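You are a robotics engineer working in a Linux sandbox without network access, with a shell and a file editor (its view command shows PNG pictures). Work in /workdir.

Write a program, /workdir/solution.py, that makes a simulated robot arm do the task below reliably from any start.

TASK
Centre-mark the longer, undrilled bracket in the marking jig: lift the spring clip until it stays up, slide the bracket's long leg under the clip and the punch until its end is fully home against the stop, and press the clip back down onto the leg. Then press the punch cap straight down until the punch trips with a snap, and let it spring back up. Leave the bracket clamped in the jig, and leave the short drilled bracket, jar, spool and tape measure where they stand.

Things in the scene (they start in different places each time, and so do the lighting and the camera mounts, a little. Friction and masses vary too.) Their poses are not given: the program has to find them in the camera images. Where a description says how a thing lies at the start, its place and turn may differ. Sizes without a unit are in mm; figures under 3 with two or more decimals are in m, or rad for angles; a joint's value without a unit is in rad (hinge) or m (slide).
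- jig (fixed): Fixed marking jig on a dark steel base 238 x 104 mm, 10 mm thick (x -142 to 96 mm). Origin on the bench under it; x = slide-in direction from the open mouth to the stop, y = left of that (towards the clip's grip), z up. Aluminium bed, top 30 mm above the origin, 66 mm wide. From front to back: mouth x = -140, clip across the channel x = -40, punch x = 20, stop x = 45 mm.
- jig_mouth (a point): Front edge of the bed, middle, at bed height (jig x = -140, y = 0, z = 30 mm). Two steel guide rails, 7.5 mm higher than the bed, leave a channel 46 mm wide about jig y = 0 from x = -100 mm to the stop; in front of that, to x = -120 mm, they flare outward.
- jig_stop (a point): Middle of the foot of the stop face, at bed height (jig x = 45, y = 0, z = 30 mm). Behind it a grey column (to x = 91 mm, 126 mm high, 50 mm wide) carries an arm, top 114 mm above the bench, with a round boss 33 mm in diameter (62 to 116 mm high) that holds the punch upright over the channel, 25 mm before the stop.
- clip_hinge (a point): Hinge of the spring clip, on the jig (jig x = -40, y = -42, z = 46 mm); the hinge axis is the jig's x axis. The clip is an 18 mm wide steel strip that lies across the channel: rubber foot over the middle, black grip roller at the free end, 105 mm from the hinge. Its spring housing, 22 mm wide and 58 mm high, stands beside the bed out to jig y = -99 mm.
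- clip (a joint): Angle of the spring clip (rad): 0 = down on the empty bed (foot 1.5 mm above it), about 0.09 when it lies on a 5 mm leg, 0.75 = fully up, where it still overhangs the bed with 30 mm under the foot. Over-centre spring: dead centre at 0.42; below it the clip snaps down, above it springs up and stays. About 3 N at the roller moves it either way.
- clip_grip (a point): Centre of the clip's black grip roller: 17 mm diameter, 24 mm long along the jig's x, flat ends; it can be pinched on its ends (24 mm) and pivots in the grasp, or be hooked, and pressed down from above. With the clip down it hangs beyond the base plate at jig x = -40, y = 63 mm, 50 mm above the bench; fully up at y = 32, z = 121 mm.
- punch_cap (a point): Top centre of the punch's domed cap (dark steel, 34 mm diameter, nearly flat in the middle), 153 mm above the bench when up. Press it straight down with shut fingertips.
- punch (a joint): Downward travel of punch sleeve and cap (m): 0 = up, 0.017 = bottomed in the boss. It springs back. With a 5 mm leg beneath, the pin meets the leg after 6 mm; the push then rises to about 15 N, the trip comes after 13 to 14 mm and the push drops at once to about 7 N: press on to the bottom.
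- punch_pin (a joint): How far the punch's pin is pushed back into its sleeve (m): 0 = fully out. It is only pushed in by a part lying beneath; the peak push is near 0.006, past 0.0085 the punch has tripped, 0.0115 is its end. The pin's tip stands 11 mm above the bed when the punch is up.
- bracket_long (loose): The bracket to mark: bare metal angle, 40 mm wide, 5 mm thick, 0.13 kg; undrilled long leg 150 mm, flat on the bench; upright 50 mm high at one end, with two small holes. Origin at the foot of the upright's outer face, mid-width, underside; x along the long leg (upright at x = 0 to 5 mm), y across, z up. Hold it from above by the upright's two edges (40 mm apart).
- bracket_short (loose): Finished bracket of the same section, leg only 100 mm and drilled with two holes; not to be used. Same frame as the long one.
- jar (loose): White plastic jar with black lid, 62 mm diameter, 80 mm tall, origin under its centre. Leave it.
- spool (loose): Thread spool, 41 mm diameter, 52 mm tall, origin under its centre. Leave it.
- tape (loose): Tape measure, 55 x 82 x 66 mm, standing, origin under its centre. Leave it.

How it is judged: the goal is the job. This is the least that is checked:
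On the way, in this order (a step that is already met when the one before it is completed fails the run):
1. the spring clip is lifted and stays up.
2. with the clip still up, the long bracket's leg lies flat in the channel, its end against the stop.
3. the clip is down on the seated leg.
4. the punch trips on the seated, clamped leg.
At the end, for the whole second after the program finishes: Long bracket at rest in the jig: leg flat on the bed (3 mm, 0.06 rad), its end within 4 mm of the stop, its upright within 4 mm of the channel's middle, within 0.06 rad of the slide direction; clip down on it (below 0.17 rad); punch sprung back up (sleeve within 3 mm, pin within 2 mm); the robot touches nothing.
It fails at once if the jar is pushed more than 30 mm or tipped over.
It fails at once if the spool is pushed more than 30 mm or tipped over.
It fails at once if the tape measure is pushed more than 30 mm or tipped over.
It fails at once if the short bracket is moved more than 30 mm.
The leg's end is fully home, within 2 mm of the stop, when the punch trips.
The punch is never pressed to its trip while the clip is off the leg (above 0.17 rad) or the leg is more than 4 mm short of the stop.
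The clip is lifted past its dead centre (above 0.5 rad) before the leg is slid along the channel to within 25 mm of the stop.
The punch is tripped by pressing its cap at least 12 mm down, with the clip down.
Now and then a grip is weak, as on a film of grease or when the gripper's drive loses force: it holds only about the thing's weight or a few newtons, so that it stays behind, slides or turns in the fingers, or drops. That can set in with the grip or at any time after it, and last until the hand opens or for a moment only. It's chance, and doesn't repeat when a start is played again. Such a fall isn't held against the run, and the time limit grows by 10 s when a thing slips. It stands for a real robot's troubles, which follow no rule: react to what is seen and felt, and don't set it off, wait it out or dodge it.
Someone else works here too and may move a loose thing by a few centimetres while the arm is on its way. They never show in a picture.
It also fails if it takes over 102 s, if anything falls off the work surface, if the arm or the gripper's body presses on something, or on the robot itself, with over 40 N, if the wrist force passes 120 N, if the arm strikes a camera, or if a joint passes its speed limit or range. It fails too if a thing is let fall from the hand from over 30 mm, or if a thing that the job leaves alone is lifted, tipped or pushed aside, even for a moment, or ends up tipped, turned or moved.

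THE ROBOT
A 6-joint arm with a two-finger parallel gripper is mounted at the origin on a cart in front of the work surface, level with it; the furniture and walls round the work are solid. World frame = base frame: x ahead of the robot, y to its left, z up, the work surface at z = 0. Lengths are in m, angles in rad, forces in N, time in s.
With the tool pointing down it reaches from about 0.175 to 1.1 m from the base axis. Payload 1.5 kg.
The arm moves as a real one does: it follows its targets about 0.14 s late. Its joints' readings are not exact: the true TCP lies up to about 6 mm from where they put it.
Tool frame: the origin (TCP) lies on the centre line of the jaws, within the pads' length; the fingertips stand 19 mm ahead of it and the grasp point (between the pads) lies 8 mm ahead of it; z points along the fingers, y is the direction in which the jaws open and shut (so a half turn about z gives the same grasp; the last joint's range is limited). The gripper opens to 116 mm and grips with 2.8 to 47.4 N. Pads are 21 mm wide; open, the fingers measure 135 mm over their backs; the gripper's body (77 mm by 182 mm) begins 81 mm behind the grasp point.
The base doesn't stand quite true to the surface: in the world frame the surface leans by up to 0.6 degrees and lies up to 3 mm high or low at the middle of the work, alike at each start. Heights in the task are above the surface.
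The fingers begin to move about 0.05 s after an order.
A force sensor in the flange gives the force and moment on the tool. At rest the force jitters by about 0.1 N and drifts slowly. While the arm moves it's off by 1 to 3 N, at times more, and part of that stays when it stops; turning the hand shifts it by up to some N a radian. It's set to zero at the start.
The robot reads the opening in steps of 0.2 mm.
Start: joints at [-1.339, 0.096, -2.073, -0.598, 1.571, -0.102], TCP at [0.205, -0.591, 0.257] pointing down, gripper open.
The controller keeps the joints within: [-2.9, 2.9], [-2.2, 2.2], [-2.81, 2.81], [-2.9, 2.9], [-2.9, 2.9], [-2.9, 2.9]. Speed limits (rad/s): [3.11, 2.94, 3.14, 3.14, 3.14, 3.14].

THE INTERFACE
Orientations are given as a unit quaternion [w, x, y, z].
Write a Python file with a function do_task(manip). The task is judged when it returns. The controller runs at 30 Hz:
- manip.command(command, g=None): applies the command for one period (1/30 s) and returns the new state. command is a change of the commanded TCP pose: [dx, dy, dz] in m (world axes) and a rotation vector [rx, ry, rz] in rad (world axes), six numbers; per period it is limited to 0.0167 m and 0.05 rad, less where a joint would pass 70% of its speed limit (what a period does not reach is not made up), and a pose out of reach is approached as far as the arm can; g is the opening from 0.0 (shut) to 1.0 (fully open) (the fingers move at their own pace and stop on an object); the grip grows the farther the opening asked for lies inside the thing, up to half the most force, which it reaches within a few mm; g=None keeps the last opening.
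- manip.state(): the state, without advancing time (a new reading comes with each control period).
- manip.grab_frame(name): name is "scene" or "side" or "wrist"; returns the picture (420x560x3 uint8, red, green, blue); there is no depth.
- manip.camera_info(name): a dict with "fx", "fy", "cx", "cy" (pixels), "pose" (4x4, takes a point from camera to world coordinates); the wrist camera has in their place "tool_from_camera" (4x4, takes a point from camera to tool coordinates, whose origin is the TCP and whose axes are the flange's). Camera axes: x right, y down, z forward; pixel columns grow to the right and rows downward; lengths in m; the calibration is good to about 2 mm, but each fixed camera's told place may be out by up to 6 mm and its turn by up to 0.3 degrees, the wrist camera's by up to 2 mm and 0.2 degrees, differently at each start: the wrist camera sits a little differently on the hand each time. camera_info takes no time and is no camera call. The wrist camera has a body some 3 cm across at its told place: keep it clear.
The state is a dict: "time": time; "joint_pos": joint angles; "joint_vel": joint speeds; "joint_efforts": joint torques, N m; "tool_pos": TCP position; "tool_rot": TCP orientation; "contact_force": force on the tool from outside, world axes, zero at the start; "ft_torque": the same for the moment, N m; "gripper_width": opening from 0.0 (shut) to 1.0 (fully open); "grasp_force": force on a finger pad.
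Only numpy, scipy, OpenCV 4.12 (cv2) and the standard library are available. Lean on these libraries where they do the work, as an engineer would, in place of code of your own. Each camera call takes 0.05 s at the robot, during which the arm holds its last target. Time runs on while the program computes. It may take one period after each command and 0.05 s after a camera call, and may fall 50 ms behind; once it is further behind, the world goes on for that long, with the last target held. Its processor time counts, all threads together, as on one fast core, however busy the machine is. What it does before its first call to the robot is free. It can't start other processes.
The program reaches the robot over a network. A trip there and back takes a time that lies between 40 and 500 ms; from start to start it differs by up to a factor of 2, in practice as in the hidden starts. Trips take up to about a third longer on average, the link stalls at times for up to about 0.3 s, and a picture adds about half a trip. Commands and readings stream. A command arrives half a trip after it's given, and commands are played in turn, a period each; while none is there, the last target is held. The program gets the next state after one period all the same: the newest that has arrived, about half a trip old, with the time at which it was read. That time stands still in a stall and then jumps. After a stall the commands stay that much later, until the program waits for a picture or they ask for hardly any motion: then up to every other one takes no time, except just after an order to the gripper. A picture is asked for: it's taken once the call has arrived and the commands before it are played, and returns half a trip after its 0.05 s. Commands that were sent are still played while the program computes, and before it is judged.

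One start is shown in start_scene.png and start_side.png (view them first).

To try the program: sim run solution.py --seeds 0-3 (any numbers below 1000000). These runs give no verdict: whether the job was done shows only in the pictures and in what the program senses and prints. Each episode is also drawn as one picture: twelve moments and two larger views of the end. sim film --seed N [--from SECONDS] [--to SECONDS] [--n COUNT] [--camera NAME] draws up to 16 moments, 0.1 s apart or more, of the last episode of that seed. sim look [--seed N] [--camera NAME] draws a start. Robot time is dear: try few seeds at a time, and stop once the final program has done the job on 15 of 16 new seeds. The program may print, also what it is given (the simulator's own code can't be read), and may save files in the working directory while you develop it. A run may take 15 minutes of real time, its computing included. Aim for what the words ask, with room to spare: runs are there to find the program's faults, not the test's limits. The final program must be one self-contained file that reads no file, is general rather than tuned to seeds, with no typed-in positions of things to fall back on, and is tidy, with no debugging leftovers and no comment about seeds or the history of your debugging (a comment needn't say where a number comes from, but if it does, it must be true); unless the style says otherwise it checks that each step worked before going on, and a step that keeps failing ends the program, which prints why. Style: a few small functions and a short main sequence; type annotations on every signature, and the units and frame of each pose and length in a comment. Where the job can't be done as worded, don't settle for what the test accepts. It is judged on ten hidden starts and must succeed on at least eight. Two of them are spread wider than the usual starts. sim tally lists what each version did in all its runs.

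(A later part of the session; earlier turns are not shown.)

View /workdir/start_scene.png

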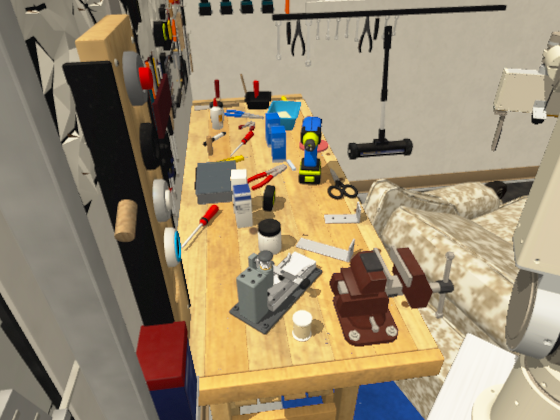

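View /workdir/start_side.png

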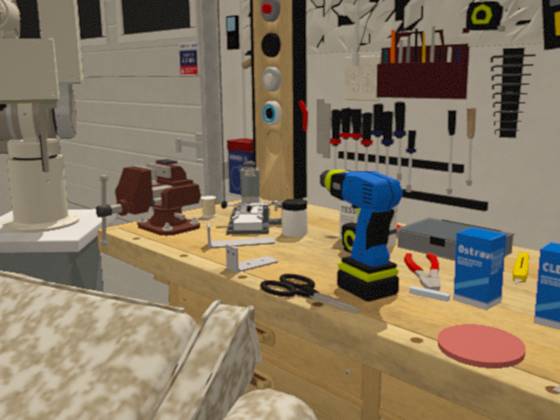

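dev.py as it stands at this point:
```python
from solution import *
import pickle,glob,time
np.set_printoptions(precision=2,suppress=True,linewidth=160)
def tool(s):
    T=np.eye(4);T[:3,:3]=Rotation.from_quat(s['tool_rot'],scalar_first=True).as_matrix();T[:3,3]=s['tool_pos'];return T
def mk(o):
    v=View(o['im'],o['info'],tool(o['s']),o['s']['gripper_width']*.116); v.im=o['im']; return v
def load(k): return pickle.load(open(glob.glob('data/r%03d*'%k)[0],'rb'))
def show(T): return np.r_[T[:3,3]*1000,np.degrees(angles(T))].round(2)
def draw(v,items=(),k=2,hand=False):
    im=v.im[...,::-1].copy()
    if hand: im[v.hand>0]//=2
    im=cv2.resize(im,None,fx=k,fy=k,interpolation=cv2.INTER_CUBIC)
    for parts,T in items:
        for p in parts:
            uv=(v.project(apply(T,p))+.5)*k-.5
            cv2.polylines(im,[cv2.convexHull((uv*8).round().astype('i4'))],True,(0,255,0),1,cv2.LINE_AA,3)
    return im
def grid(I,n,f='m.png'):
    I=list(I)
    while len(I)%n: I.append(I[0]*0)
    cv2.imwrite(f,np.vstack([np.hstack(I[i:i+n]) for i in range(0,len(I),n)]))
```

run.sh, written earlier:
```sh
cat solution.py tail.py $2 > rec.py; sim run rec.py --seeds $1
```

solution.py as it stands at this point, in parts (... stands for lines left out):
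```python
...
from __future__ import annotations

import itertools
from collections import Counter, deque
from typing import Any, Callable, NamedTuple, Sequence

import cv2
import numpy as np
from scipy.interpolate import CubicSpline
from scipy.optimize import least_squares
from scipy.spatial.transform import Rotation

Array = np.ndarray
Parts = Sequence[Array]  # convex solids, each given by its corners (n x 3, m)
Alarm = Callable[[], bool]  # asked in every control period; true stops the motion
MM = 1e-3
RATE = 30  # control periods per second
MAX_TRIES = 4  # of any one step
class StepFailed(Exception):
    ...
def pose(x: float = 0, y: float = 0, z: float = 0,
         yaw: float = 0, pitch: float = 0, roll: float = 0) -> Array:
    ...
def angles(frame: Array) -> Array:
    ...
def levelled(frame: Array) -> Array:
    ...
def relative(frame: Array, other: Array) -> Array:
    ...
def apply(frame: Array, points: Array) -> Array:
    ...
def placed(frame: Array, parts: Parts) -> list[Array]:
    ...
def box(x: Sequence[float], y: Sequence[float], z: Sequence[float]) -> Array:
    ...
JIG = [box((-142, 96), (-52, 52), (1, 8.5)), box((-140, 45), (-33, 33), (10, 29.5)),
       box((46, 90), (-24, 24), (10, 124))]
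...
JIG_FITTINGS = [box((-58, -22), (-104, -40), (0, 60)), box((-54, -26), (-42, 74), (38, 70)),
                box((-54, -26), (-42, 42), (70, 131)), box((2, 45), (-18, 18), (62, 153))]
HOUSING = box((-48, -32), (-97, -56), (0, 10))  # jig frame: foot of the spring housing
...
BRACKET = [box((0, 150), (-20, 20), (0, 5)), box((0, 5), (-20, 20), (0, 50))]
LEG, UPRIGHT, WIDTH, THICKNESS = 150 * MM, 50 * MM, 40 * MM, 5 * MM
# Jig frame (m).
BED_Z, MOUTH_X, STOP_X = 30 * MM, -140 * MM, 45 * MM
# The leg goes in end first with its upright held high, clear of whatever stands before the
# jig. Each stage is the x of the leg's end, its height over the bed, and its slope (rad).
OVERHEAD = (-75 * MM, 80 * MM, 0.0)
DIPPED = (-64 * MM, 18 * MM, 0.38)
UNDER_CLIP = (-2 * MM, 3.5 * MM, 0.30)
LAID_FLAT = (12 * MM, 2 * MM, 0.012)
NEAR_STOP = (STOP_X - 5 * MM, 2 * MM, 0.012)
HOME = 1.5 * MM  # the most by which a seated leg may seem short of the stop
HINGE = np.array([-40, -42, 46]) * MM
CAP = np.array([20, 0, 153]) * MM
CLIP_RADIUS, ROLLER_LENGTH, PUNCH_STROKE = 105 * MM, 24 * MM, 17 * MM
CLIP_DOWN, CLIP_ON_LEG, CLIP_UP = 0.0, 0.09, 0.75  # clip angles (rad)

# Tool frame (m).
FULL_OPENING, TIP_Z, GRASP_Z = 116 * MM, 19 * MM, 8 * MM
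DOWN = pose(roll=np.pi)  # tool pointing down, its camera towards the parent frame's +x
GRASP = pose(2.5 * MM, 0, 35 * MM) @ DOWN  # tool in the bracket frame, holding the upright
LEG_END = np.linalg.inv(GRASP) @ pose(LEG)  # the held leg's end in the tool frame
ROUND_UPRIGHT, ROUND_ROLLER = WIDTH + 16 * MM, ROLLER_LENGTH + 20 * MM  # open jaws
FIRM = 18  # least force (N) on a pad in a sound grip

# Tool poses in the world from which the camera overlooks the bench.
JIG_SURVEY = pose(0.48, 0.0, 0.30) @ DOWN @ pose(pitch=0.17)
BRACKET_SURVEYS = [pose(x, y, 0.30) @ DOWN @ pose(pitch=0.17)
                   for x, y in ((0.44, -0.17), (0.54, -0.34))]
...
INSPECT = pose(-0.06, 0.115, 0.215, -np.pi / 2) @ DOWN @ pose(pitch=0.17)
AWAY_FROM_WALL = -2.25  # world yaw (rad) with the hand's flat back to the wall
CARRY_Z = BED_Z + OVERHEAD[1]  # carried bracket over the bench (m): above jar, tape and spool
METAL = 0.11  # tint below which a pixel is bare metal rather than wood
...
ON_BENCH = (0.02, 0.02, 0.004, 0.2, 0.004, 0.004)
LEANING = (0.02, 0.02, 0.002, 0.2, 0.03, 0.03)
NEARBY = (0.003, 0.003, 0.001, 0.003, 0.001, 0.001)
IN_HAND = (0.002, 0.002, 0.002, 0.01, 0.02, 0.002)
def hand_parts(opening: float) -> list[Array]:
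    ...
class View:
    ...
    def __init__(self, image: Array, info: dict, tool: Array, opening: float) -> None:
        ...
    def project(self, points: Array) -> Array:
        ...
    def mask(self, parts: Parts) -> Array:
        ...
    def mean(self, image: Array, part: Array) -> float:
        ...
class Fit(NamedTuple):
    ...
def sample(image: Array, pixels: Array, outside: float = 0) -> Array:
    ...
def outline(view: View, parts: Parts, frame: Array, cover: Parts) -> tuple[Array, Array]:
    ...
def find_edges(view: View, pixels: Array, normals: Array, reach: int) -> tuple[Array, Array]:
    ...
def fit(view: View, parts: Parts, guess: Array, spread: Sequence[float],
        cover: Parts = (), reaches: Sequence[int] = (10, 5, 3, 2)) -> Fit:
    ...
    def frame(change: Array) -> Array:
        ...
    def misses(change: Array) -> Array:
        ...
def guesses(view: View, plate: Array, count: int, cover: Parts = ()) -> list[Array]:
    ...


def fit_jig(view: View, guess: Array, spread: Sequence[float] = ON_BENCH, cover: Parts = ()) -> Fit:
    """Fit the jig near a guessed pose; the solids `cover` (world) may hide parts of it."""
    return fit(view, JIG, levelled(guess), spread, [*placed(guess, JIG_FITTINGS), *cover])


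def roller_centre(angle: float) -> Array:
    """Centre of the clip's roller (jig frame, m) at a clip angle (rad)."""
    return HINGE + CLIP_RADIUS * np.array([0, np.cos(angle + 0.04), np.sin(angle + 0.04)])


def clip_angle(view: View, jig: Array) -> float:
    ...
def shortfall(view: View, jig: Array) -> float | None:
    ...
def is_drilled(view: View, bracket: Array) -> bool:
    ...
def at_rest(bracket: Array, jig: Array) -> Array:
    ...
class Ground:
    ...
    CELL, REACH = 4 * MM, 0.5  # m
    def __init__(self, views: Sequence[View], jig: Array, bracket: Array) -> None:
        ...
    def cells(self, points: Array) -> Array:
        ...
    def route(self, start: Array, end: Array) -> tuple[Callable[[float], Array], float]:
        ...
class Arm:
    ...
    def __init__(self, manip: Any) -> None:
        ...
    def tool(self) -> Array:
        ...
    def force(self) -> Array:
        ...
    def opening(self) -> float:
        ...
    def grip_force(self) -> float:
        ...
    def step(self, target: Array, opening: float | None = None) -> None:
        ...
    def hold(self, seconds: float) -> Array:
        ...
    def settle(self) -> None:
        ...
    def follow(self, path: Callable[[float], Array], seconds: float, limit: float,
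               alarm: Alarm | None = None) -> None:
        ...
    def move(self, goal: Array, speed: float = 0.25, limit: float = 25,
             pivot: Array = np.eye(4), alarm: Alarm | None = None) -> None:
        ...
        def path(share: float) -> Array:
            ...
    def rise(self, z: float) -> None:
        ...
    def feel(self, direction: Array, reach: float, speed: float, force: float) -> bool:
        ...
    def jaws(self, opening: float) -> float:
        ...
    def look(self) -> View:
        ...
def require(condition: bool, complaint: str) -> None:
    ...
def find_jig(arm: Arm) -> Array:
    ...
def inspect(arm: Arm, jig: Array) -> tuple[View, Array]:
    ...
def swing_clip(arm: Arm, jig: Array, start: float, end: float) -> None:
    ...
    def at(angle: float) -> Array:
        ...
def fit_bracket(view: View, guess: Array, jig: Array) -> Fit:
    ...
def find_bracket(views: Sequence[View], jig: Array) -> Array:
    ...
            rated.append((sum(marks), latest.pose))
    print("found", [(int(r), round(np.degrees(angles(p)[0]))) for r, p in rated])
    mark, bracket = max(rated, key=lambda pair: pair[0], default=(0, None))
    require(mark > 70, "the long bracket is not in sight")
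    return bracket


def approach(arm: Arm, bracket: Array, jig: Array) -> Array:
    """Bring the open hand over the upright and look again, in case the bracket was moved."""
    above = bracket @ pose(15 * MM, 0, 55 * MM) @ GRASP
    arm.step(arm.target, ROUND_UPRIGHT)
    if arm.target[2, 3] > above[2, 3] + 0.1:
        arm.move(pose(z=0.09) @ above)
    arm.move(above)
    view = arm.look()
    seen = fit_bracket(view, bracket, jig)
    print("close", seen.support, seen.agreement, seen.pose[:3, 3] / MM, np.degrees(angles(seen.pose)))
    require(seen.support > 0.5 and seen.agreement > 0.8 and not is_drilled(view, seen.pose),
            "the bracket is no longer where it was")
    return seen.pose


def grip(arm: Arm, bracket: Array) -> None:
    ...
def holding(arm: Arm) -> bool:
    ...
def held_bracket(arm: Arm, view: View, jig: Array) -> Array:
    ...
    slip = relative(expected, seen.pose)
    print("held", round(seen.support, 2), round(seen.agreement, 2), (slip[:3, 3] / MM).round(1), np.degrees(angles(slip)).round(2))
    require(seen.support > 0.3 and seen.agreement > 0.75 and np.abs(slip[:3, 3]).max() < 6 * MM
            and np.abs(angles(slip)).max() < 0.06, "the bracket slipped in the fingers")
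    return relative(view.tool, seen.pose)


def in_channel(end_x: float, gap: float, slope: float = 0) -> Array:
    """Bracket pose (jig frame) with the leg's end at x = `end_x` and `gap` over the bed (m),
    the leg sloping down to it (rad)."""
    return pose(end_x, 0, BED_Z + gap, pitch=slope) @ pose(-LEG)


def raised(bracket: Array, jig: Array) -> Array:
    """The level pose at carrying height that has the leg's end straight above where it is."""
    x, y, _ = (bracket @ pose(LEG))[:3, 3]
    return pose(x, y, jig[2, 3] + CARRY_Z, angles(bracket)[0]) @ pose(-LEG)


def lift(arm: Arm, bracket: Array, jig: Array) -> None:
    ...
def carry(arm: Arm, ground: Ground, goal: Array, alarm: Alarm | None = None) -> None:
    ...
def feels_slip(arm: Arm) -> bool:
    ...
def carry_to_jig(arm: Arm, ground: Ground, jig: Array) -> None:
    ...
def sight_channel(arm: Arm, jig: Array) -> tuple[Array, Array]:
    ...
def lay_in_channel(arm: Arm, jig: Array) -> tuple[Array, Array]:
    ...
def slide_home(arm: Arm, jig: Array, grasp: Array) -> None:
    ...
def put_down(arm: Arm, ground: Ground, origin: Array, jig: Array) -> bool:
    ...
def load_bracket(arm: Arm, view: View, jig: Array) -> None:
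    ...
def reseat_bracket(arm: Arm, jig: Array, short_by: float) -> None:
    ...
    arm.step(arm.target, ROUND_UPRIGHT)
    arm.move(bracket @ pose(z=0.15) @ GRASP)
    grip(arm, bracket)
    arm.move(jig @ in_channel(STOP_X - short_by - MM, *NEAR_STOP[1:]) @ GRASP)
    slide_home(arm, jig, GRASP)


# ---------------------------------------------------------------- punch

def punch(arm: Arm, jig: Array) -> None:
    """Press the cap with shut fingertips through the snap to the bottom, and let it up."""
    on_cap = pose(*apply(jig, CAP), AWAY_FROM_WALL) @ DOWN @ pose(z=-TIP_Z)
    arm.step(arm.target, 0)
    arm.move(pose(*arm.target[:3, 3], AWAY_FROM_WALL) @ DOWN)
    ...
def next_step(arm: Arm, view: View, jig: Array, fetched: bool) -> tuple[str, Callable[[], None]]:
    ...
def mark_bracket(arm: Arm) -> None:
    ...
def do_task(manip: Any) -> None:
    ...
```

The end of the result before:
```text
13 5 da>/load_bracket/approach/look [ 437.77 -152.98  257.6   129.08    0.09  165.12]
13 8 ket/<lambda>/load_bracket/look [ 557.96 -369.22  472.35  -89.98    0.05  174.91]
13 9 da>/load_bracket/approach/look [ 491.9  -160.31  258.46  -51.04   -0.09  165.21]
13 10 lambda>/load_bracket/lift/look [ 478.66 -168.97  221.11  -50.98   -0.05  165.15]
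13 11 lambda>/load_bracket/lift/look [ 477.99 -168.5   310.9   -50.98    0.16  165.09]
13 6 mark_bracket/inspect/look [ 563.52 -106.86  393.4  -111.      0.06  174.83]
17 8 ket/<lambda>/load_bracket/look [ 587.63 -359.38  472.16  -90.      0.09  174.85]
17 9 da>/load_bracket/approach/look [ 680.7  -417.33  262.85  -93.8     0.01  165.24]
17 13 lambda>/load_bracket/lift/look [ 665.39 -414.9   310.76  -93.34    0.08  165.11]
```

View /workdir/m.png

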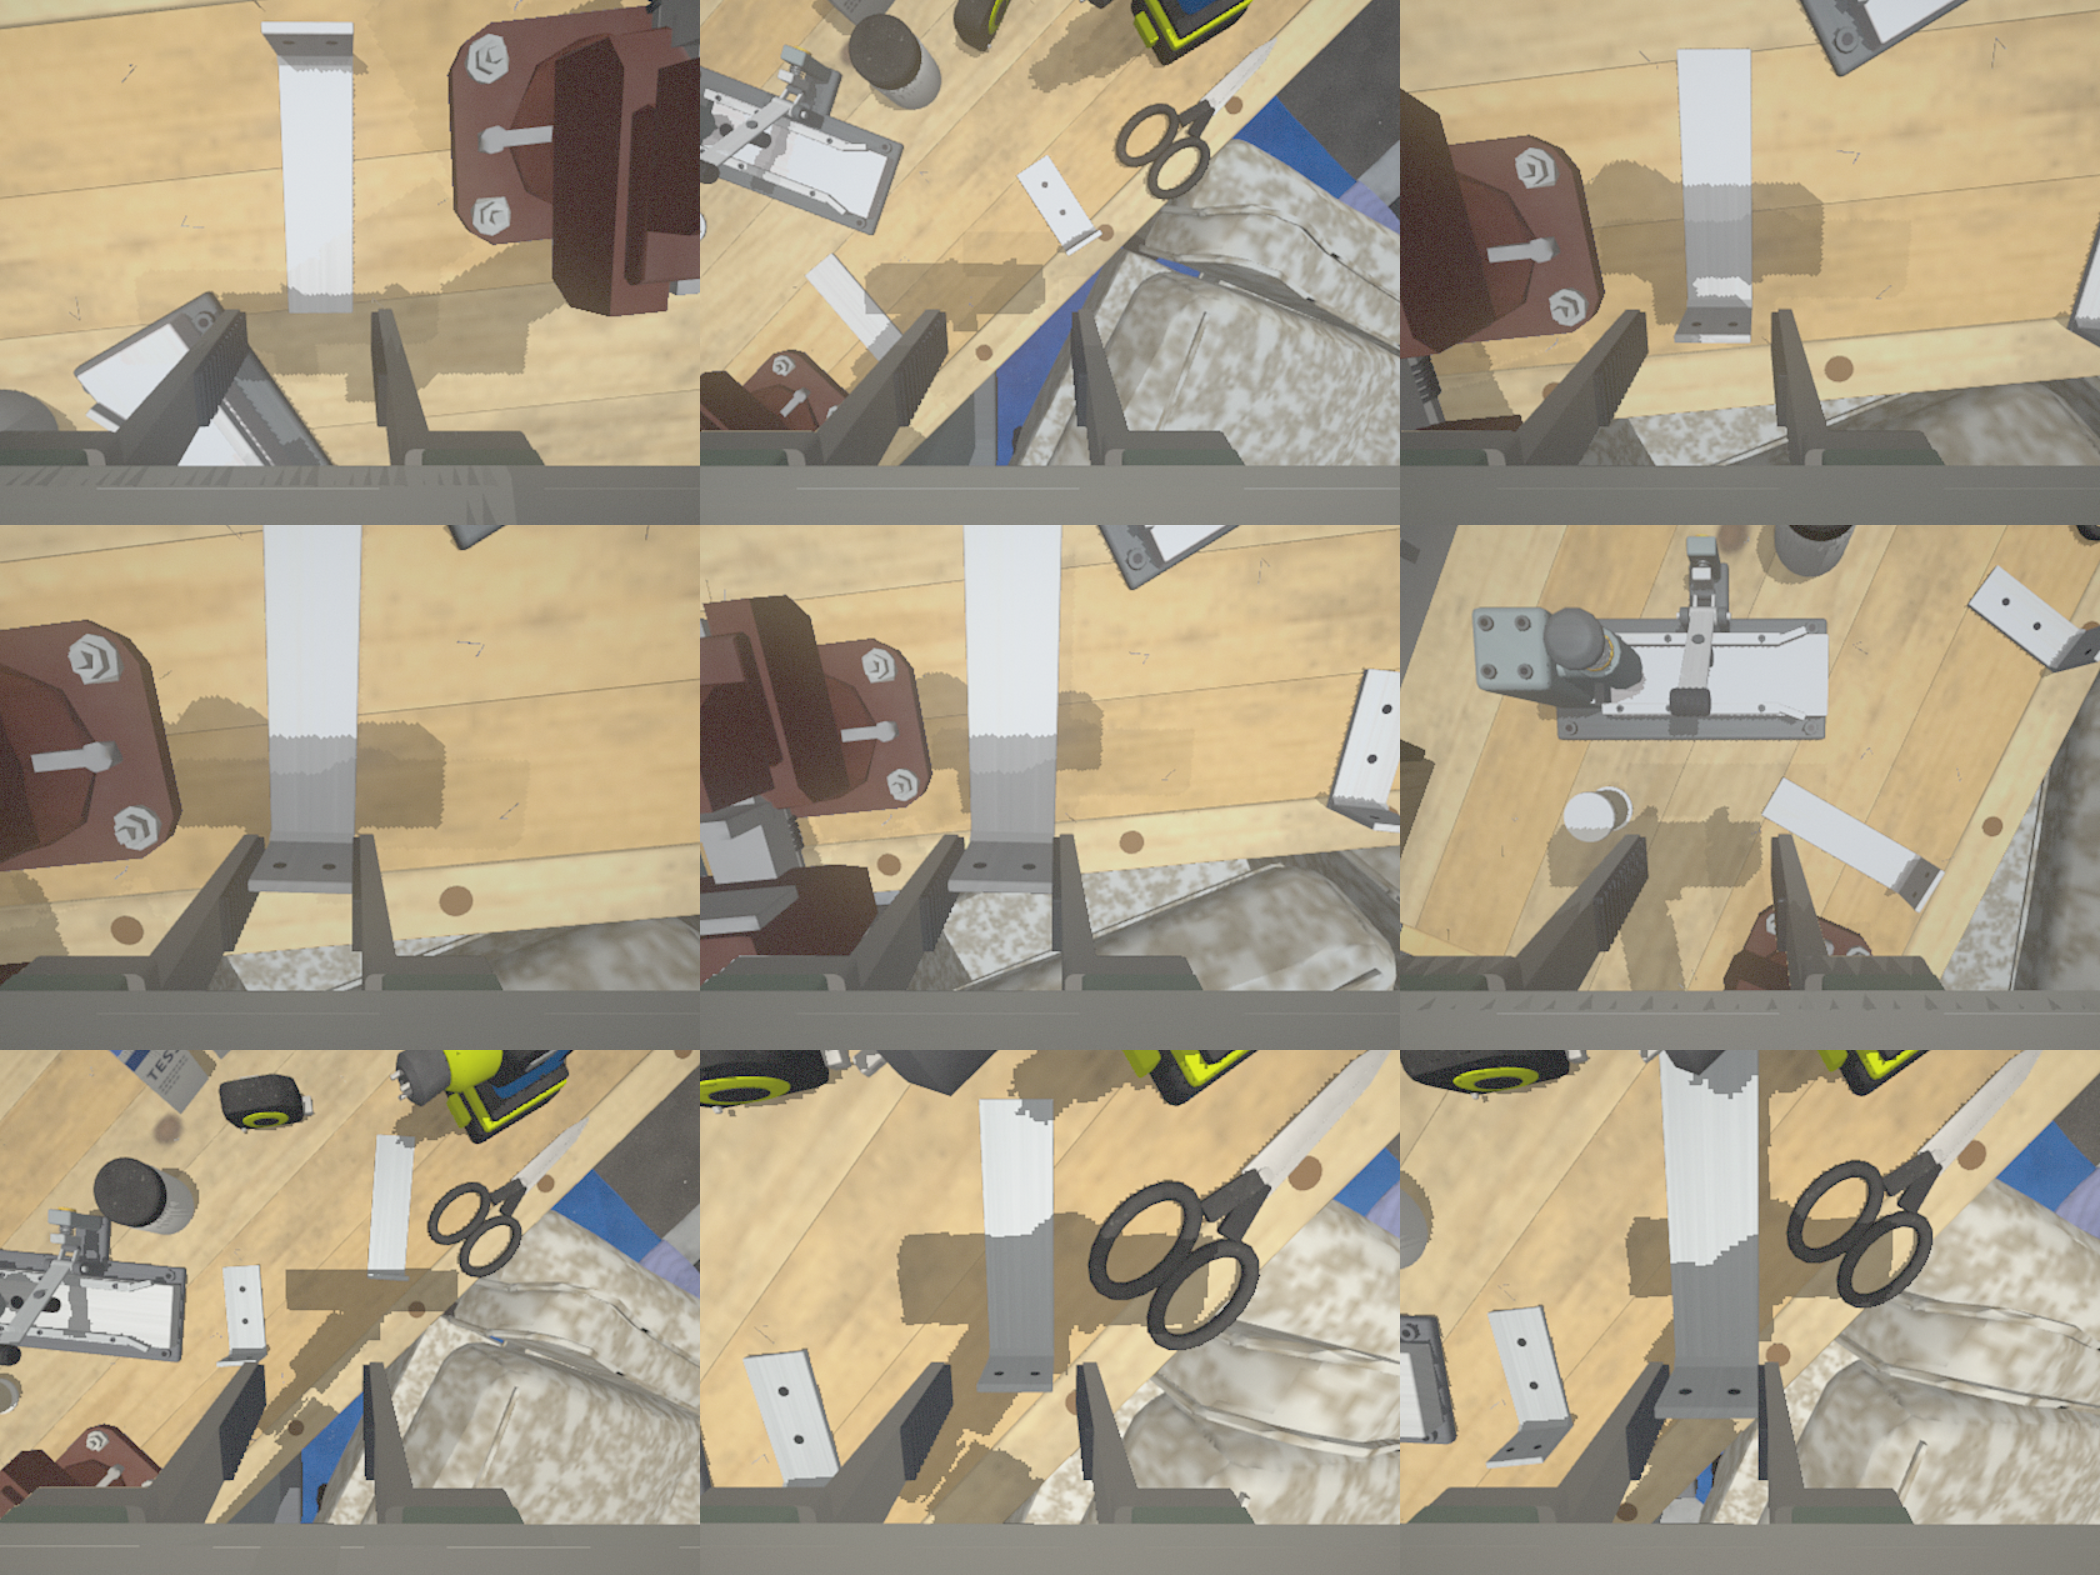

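```bash
cd /workdir; cat > t14.py <<'E'
from dev import *
o,l=pickle.load(open(glob.glob('data/p1_0*')[0],'rb'))
def P(x):
    i=x['info'];K=np.array([[i['fx'],0,i['cx']],[0,i['fy'],i['cy']],[0,0,1]]);return K@np.linalg.inv(i['pose'])[:3]
def tri(P1,a,P2,b):
    x=cv2.triangulatePoints(P1,P2,np.array(a,float),np.array(b,float)).ravel();x=x/x[3];r=P1@x;return x[:3]*1000,r[:2]/r[2]
fr,_=load(17);print('chuck',tri(mk(fr[8]).projection,(318,28),P(o[1]),(327.5,179)))
def pr(Pm,p): r=apply(Pm,p);return r[:,:2]/r[:,2:]
body=box((-38.5,38.5),(-91,91),(-140,-73)); B=pose(.4047,-.2029,.004,.681)
I=[]
f13,_=load(13)
for im,Pm,(x0,y0) in [(o[0]['im'],P(o[0]),(310,190)),(o[1]['im'],P(o[1]),(90,120)),(f13[11]['im'],mk(f13[11]).projection,(0,200)),(o[3]['im'],mk(o[3]).projection,(230,225))]:
    c=cv2.resize(im[y0:y0+160,x0:x0+170,::-1],None,fx=5,fy=5,interpolation=cv2.INTER_CUBIC); c=(255*(c/255)**.7).astype('u1')
    u=(pr(Pm,apply(B@GRASP,body))-[x0,y0]+.5)*5
    for a in range(8):
        for b in (1,2,4):
            if not a&b: cv2.line(c,u[a].astype(int),u[a|b].astype(int),(0,255,0) if a&1 else (255,200,0),1)
    I.append(c)
grid(I,2)
E
python3 t14.py
```

View /workdir/m.png

```text
chuck (array([ 709.01, -387.29,  179.95]), array([318.29,  35.73]))
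```

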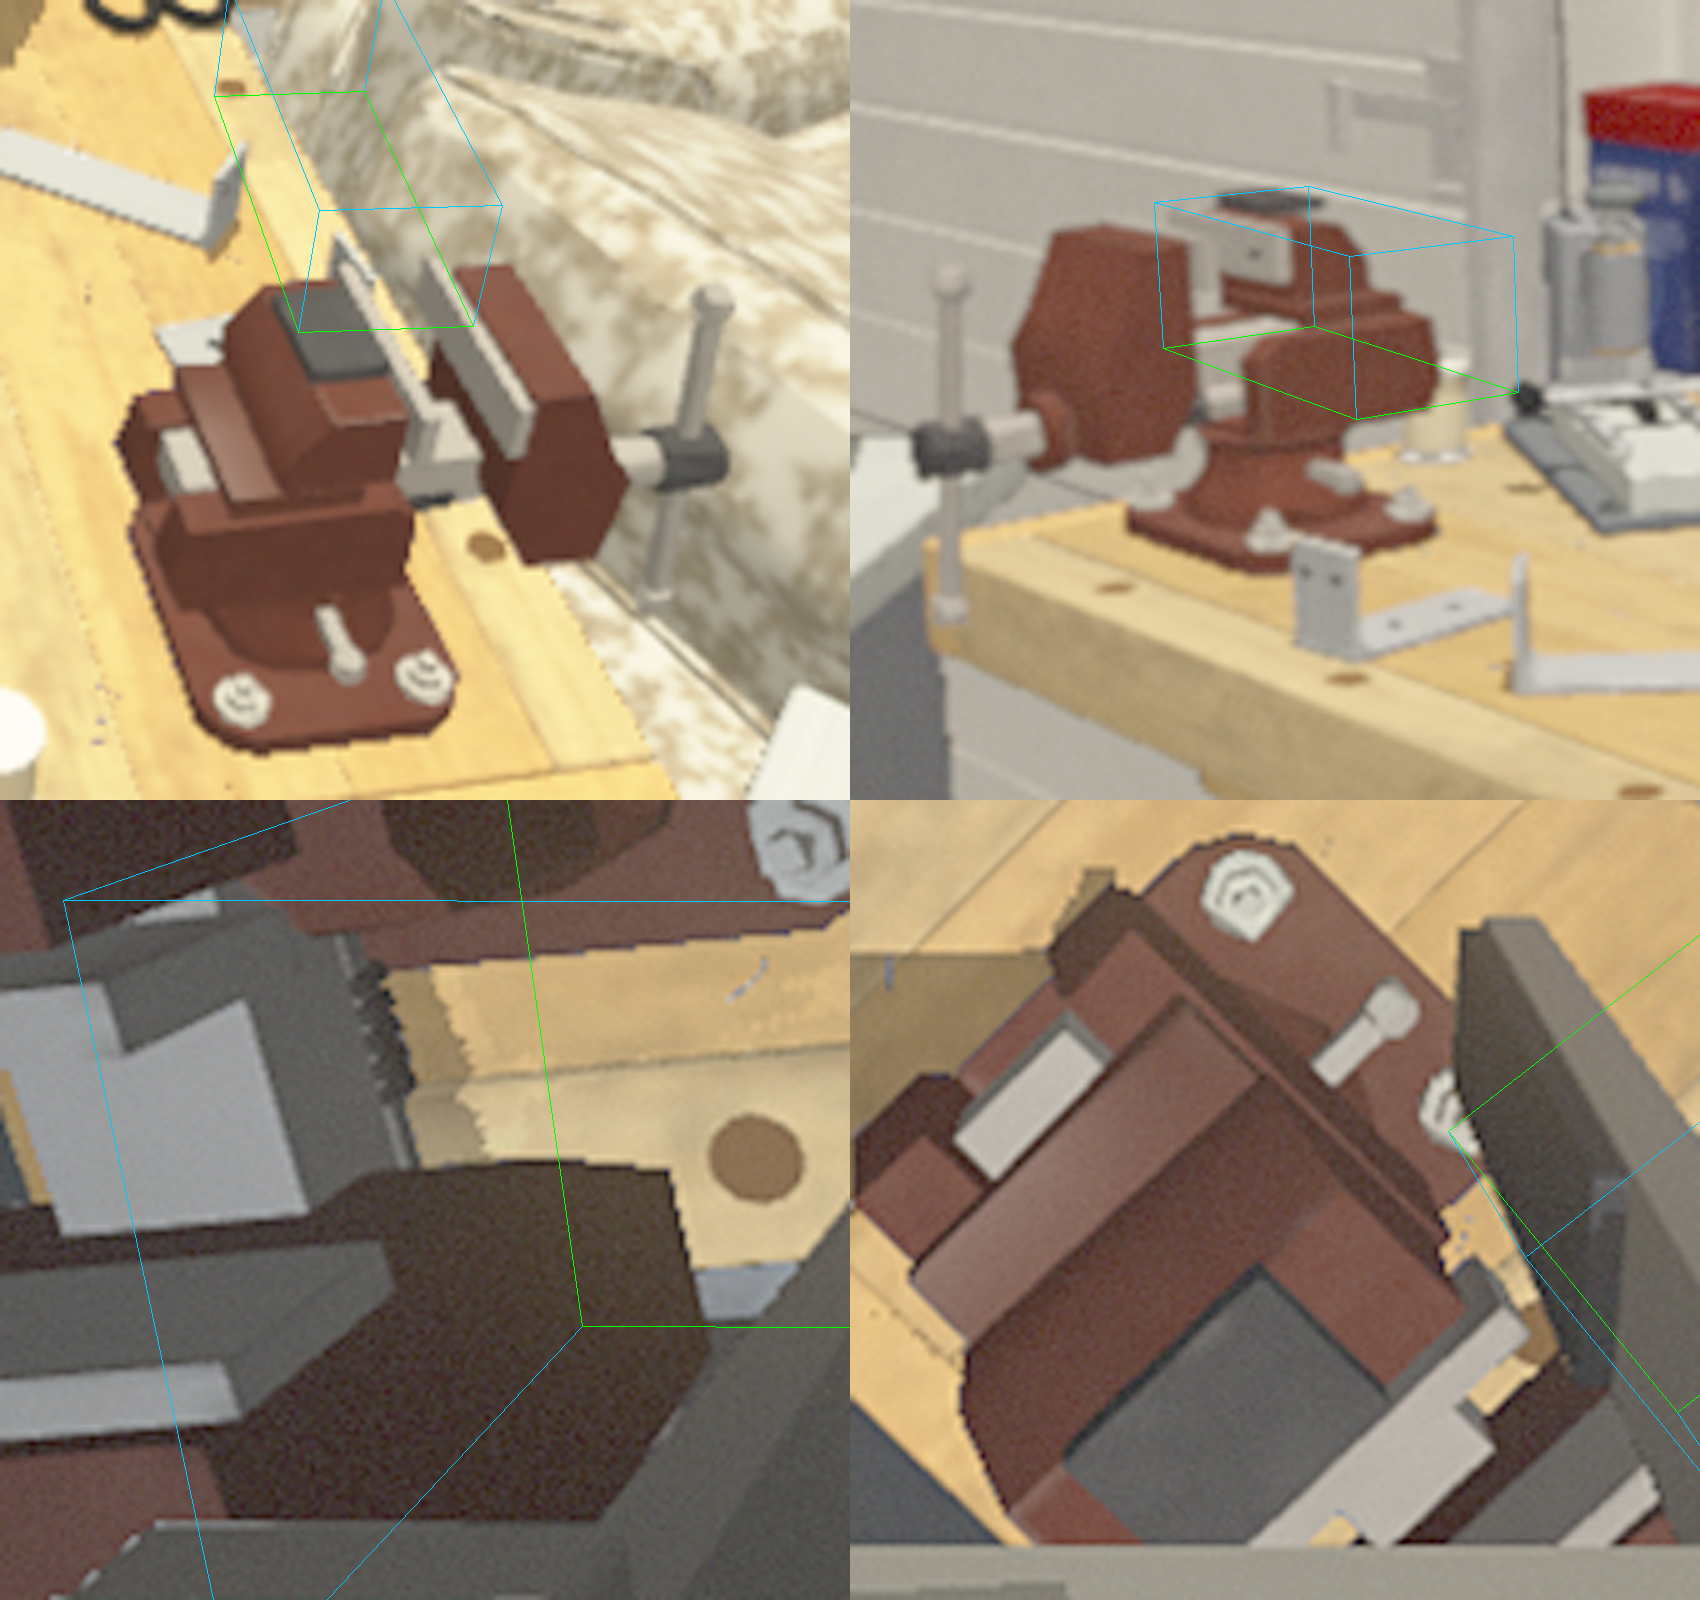

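```bash
cd /workdir; python3 - <<'E'
import re
s=open('solution.py').read()
def rep(a,b):
    global s
    assert s.count(a)==1,a
    s=s.replace(a,b)
def between(a,b,new):
    global s
    i=s.index(a);j=s.index(b,i); s=s[:i]+new+s[j:]
rep("LAID_FLAT = (12 * MM, 2 * MM, 0.012)","UNDER_PUNCH = (24 * MM, 2 * MM, 0.10)")
rep("GRASP = pose(2.5 * MM, 0, 35 * MM) @ DOWN  # tool in the bracket frame, holding the upright\n","")
rep("LEG_END = np.linalg.inv(GRASP) @ pose(LEG)  # the held leg's end in the tool frame\n","")
rep("import CubicSpline","import CubicSpline, PchipInterpolator")
between("def approach","# ---------------------------------------------------------------- punch",'''class Handler:
    """Takes the bracket by its upright and moves it, by poses of the bracket (world)."""

    def __init__(self, arm: Arm, jig: Array, lean: float = 0) -> None:
        self.arm, self.jig = arm, jig
        # The tool in the bracket frame, its top leaning away from the leg by `lean` (rad).
        self.grasp = pose(THICKNESS / 2, 0, 35 * MM, pitch=-lean) @ DOWN

    def bracket(self) -> Array:
        """Commanded pose of the held bracket."""
        return self.arm.target @ np.linalg.inv(self.grasp)

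    def holding(self) -> bool:
        """Whether the upright is between the fingers."""
        return abs(self.arm.opening() - WIDTH) < 3 * MM and self.arm.grip_force() > 1

    def lost(self) -> bool:
        """Whether the upright has left the fingers."""
        return not self.holding()

    def slipping(self) -> bool:
        """Whether the grip has weakened or the leg's moment (about 0.08 N m) has just gone."""
        moments = list(self.arm.moments)
        return self.arm.grip_force() < FIRM or min(moments[-5:]) - max(moments[:4]) > 0.05

    def move(self, goal: Array, speed: float, limit: float = 20) -> None:
        """Move the held bracket so that its leg's end goes straight (m/s, N as in Arm.move)."""
        self.arm.move(goal @ self.grasp, speed, limit, relative(self.grasp, pose(LEG)), self.lost)

    def raised(self, bracket: Array) -> Array:
        """The level pose at carrying height with the leg's end straight above where it is."""
        x, y, _ = (bracket @ pose(LEG))[:3, 3]
        return pose(x, y, self.jig[2, 3] + CARRY_Z, angles(bracket)[0]) @ pose(-LEG)

    def approach(self, bracket: Array) -> Array:
        """Bring the open hand over the upright and look again, in case it was moved."""
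        above = bracket @ pose(12 * MM, 0, 55 * MM) @ self.grasp
        self.arm.step(self.arm.target, ROUND_UPRIGHT)
        if self.arm.target[2, 3] > above[2, 3] + 0.1:
            self.arm.move(pose(z=0.09) @ above)
        self.arm.move(above)
        view = self.arm.look()
        seen = fit_bracket(view, bracket, self.jig)
        print("close", round(seen.support, 2), round(seen.agreement, 2), seen.pose[:3, 3] / MM, np.degrees(angles(seen.pose)))
        require(seen.support > 0.5 and seen.agreement > 0.8 and not is_drilled(view, seen.pose),
                "the bracket is no longer where it was")
        return seen.pose

    def grip(self, bracket: Array) -> None:
        """Take the bracket by the edges of its upright, from above it."""
        self.arm.move(bracket @ pose(z=44 * MM) @ self.grasp)
        self.arm.move(bracket @ self.grasp, 0.04, 8)
        self.arm.settle()
        self.arm.jaws(0)
        require(self.holding(), "the fingers missed the upright")

    def check(self) -> tuple[View, Array]:
        """Look at the held bracket, and fail if it has slipped. Returns the picture and
        where the bracket is, in the frame of where it should be."""
        view = self.arm.look()
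        require(self.holding(), "the bracket slid out of the fingers")
        require(self.arm.grip_force() > FIRM, "the grip is weak")
        expected = view.tool @ np.linalg.inv(self.grasp)
        seen = fit(view, BRACKET, expected, IN_HAND, placed(self.jig, JIG), (6, 3, 2))
        slip = relative(expected, seen.pose)
        print("held", round(seen.support, 2), round(seen.agreement, 2), (slip[:3, 3] / MM).round(1), np.degrees(angles(slip)).round(2))
        require(seen.support > 0.3 and seen.agreement > 0.75 and np.abs(slip[:3, 3]).max() < 6 * MM
                and np.abs(angles(slip)).max() < 0.06, "the bracket slipped in the fingers")
        return view, slip

    def lift(self, bracket: Array) -> None:
        """Lift the bracket from its pose, a little at first, and see that it comes along."""
        require(self.arm.grip_force() > FIRM, "the grip is weak")
        for goal in (pose(z=20 * MM) @ bracket, self.raised(bracket)):
            self.move(goal, 0.12)
            self.check()

    def carry(self, ground: Ground, goal: Array, alarm: Alarm) -> None:
        """Carry the bracket to a level pose by the safest route."""
        path, seconds = ground.route(self.bracket(), goal)
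        self.arm.follow(lambda share: path(share) @ self.grasp, seconds, 15, alarm)

    def carry_to_jig(self, ground: Ground) -> None:
        """Carry the bracket over the channel, stopping to look if it seems to slip."""
        for _ in range(MAX_TRIES):
            try:
                return self.carry(ground, self.jig @ in_channel(*OVERHEAD), self.slipping)
            except StepFailed as e:
                print("alarm", e)
                self.check()
        raise StepFailed("the bracket does not ride steadily in the hand")

    def slide_in(self) -> None:
        """Dip the leg's end, line it up by a picture that shows both leg and jig, and slide
        it under clip and punch in one sweep, laying the leg flat on the way."""
        self.check()
        self.move(self.jig @ in_channel(*DIPPED), 0.07, 10)
        view, slip = self.check()
        held = placed(view.tool @ relative(self.grasp, slip), BRACKET)
        seen = fit_jig(view, self.jig, NEARBY, held)
        print("jig", round(seen.support, 2), relative(self.jig, seen.pose)[:3, 3] / MM)
        require(seen.support > 0.4, "the jig's mouth is not recognised")
        yaw, pitch, _ = angles(slip)
        pitch *= abs(pitch) > 0.02  # any less is within the error of the fit
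        grasp, jig = relative(pose(*slip[:3, 3], yaw, pitch), self.grasp), levelled(seen.pose)
        stages = PchipInterpolator([0, 0.42, 0.78, 1], [DIPPED, UNDER_CLIP, UNDER_PUNCH, NEAR_STOP])
        self.arm.follow(lambda share: jig @ in_channel(*stages(share)) @ grasp, 4.5, 12, self.lost)

    def push_home(self) -> None:
        """Set the leg on the bed, push it against the stop, and let go."""
        require(self.arm.feel(-self.jig[:3, 2], 9 * MM, 4 * MM, 3), "the leg does not touch the bed")
        self.arm.move(pose(z=MM) @ self.arm.target)
        require(self.arm.feel(self.jig[:3, 0], 12 * MM, 5 * MM, 6), "the leg does not reach the stop")
        self.arm.hold(0.2)
        self.arm.jaws(ROUND_UPRIGHT)

    def put_down(self, ground: Ground, origin: Array) -> bool:
        """Set a badly held bracket on the bed if it is far enough in to stay there, or else
        back at the pose `origin`; tells whether it went back."""
        end_x, end_y, _ = relative(self.jig, self.bracket() @ pose(LEG))[:3, 3]
        entered = end_x > DIPPED[0] + 5 * MM and abs(end_y) < 10 * MM
        on_bed = entered and end_x > UNDER_CLIP[0] - 15 * MM
        if not on_bed and self.bracket()[2, 3] > origin[2, 3] + 40 * MM:
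            if entered:
                self.move(self.jig @ in_channel(*DIPPED), 0.05)
            self.move(self.raised(self.bracket()), 0.1)
            self.carry(ground, self.raised(origin), self.lost)
        self.move(pose(z=2 * MM) @ (self.jig @ in_channel(end_x, 0) if on_bed else origin), 0.06)
        self.arm.settle()
        self.arm.jaws(ROUND_UPRIGHT)
        return not on_bed


def load_bracket(arm: Arm, view: View, jig: Array) -> None:
    """Fetch the long bracket and seat it in the jig; `view` is a fresh picture of the jig."""
    views = [view]
    for survey in BRACKET_SURVEYS:
        arm.move(survey, 0.3)
        views.append(arm.look())
    bracket = find_bracket(views, jig)
    ground = Ground(views, jig, bracket)
    # Far from the base (m) the hand leans back (rad) to keep its camera from the drill's
    # chuck; near the base the vice leaves no room for that.
    handler = Handler(arm, jig, np.interp(np.hypot(*bracket[:2, 3]), (0.58, 0.66), (0, 0.25)))
    for _ in range(MAX_TRIES):
        bracket = handler.approach(bracket)
        handler.grip(bracket)
        try:
            handler.lift(bracket)
            handler.carry_to_jig(ground)
            handler.slide_in()
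            return handler.push_home()
        except StepFailed as failure:
            arm.settle()
            if not (handler.holding() and handler.put_down(ground, bracket)):
                raise
            print(f"  {failure}: gripping it anew")
    raise StepFailed("the bracket keeps slipping")


def reseat_bracket(arm: Arm, jig: Array, short_by: float) -> None:
    """Take a bracket that lies in the channel `short_by` (m) from the stop and slide it home."""
    handler, end_x = Handler(arm, jig), STOP_X - short_by
    arm.step(arm.target, ROUND_UPRIGHT)
    arm.move(jig @ in_channel(end_x, 0.15) @ handler.grasp)
    handler.grip(jig @ in_channel(end_x, 0))
    for stage in ((end_x - MM, *NEAR_STOP[1:]), NEAR_STOP):
        handler.move(jig @ in_channel(*stage), 0.03, 10)
    handler.push_home()


''')
rep("def roller_centre",'''def in_channel(end_x: float, gap: float, slope: float = 0) -> Array:
    """Bracket pose (jig frame) with the leg's end at x = `end_x` and `gap` over the bed (m),
    the leg sloping down to it (rad)."""
    return pose(end_x, 0, BED_Z + gap, pitch=slope) @ pose(-LEG)


def roller_centre''')
open('solution.py','w').write(s)
E
sh run.sh 18,22,49
```

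```text
seed 18: ran (68.86 s, 3.11 s of it while the program computed)
  peaks (forces smoothed over 0.04 s; joint_speed as a share of its limit): {'wrist_N': 26.99, 'joint_speed': 0.43}; upsets: ['bracket_long was moved 35 mm at 16.9 s']
  printed:
    4.7 clip 0.0
    4.7 lift the clip
    12.1 clip 0.75
    12.1 load the bracket
    16.0 found [(148, 176), (280, -4), (150, 176), (280, -4)]
    17.9 close 0.02 0.03 [ 557.86 -404.2     4.41] [-7.98  0.    0.  ]
    17.9   the bracket is no longer where it was
    20.5 channel 0.01 67.5
    20.5 clip 0.73
    20.5 load the bracket
    24.5 found [(164, 176), (275, -4), (46, 176), (275, -4)]
    26.4 close 0.99 0.99 [ 587.03 -390.34    7.44] [-3.81  0.    0.  ]
    29.5 held 1.0 1.0 [-0.  -1.1 -0.3] [ 0.76  0.68 -0.  ]
    30.8 held 1.0 1.0 [-0.1 -1.1 -0.4] [0.77 0.75 0.01]
    33.6 held 0.73 1.0 [ 0.1 -0.8 -0.9] [0.5  0.19 0.  ]
    35.0 held 0.67 1.0 [ 0.3 -0.5 -1. ] [0.26 0.32 0.  ]
    35.0 jig 0.97 [-1.08 -1.87 -1.93]
    46.9 channel 0.46 -0.0
    46.9 clip 0.73
    46.9 close the clip
    54.1 channel 0.51 -0.0
    54.1 clip 0.05
    54.1 punch
    64.8 punch 15.346229311613147 True 17.9878869298217
    67.4 spring 7.000127578114323
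    67.4 done: the bracket is marked and left clamped
    /workdir/data/r020_914.pk
seed 22: ran (60.94 s, 2.12 s of it while the program computed)
  peaks (forces smoothed over 0.04 s; joint_speed as a share of its limit): {'wrist_N': 27.0, 'joint_speed': 0.41}
  printed:
    4.5 clip 0.0
    4.5 lift the clip
    12.0 clip 0.73
    12.0 load the bracket
    16.1 found [(302, 55), (182, -125), (306, 55), (182, -125), (300, 55), (181, -125)]
    18.4 close 0.98 0.98 [ 599.96 -377.51    4.47] [55.13  0.    0.  ]
    21.6 held 1.0 1.0 [-0.7 -0.9 -0.8] [ 0.05  0.43 -0.  ]
    22.8 held 1.0 1.0 [-0.7 -0.9 -0.7] [ 0.06  0.45 -0.01]
    25.4 held 0.92 0.92 [-0.4 -1.  -0.5] [0.1  0.14 0.  ]
    26.8 held 0.95 1.0 [-0.2 -0.9 -1. ] [ 0.05  0.15 -0.  ]
    26.8 jig 0.99 [-0.71 -1.06 -1.78]
    39.2 channel 0.71 -0.25
    39.2 clip 0.75
    39.2 close the clip
    46.5 channel 0.64 -0.5
    46.5 clip 0.0
    46.5 punch
    57.1 punch 15.920620061857292 True 17.484773173539608
    59.5 spring 6.854356235061571
    59.5 done: the bracket is marked and left clamped
    /workdir/data/r019_914.pk
seed 49: ran (83.04 s, 1.55 s of it while the program computed)
  peaks (forces smoothed over 0.04 s; joint_speed as a share of its limit): {'wrist_N': 41.72, 'joint_speed': 0.41}; upsets: ['bracket_long was moved 26 mm at 5.6 s']
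  printed:
    4.3 clip 0.0
    4.3 lift the clip
    11.9 clip 0.5
    11.9 lift the clip
    16.5   the hand met resistance
    18.8 clip 0.5
    18.8 lift the clip
    23.5   the hand met resistance
    25.8 clip 0.5
    25.8 lift the clip
    30.3   the hand met resistance
    32.7 clip 0.73
    32.7 load the bracket
    36.5 found [(135, 175), (289, -5), (135, 175), (291, -5), (133, 175), (289, -5)]
    38.6 close 0.98 0.98 [ 468.89 -179.47    4.39] [-4.85  0.    0.  ]
    41.8 held 0.99 1.0 [ 0.4 -1.2 -1.2] [ 0.41  0.25 -0.01]
    43.2 held 0.99 1.0 [ 0.1 -1.  -2.1] [ 0.33 -0.23 -0.  ]
    46.4 held 1.0 1.0 [ 0.5 -1.1 -2.1] [ 0.32 -0.34 -0.  ]
    47.9 held 1.0 1.0 [-0.5 -0.9 -3.1] [ 0.28 -0.   -0.  ]
    47.9 jig 0.99 [ 0.99  0.8  -2.22]
    61.0 channel 0.39 -0.25
    61.0 clip 0.75
    61.0 close the clip
    68.5 channel 0.38 -0.25
    68.5 clip 0.03
    68.5 punch
    79.1 punch 15.497219290318894 True 17.110193035089928
    81.6 spring 7.230824332848672
    81.6 done: the bracket is marked and left clamped
    /workdir/data/r021_914.pk
seed 18 drawn, picture: /workdir/pics/film_23_18.png
seed 22 drawn, picture: /workdir/pics/film_23_22.png
seed 49 drawn, picture: /workdir/pics/film_23_49.png
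3 run
```

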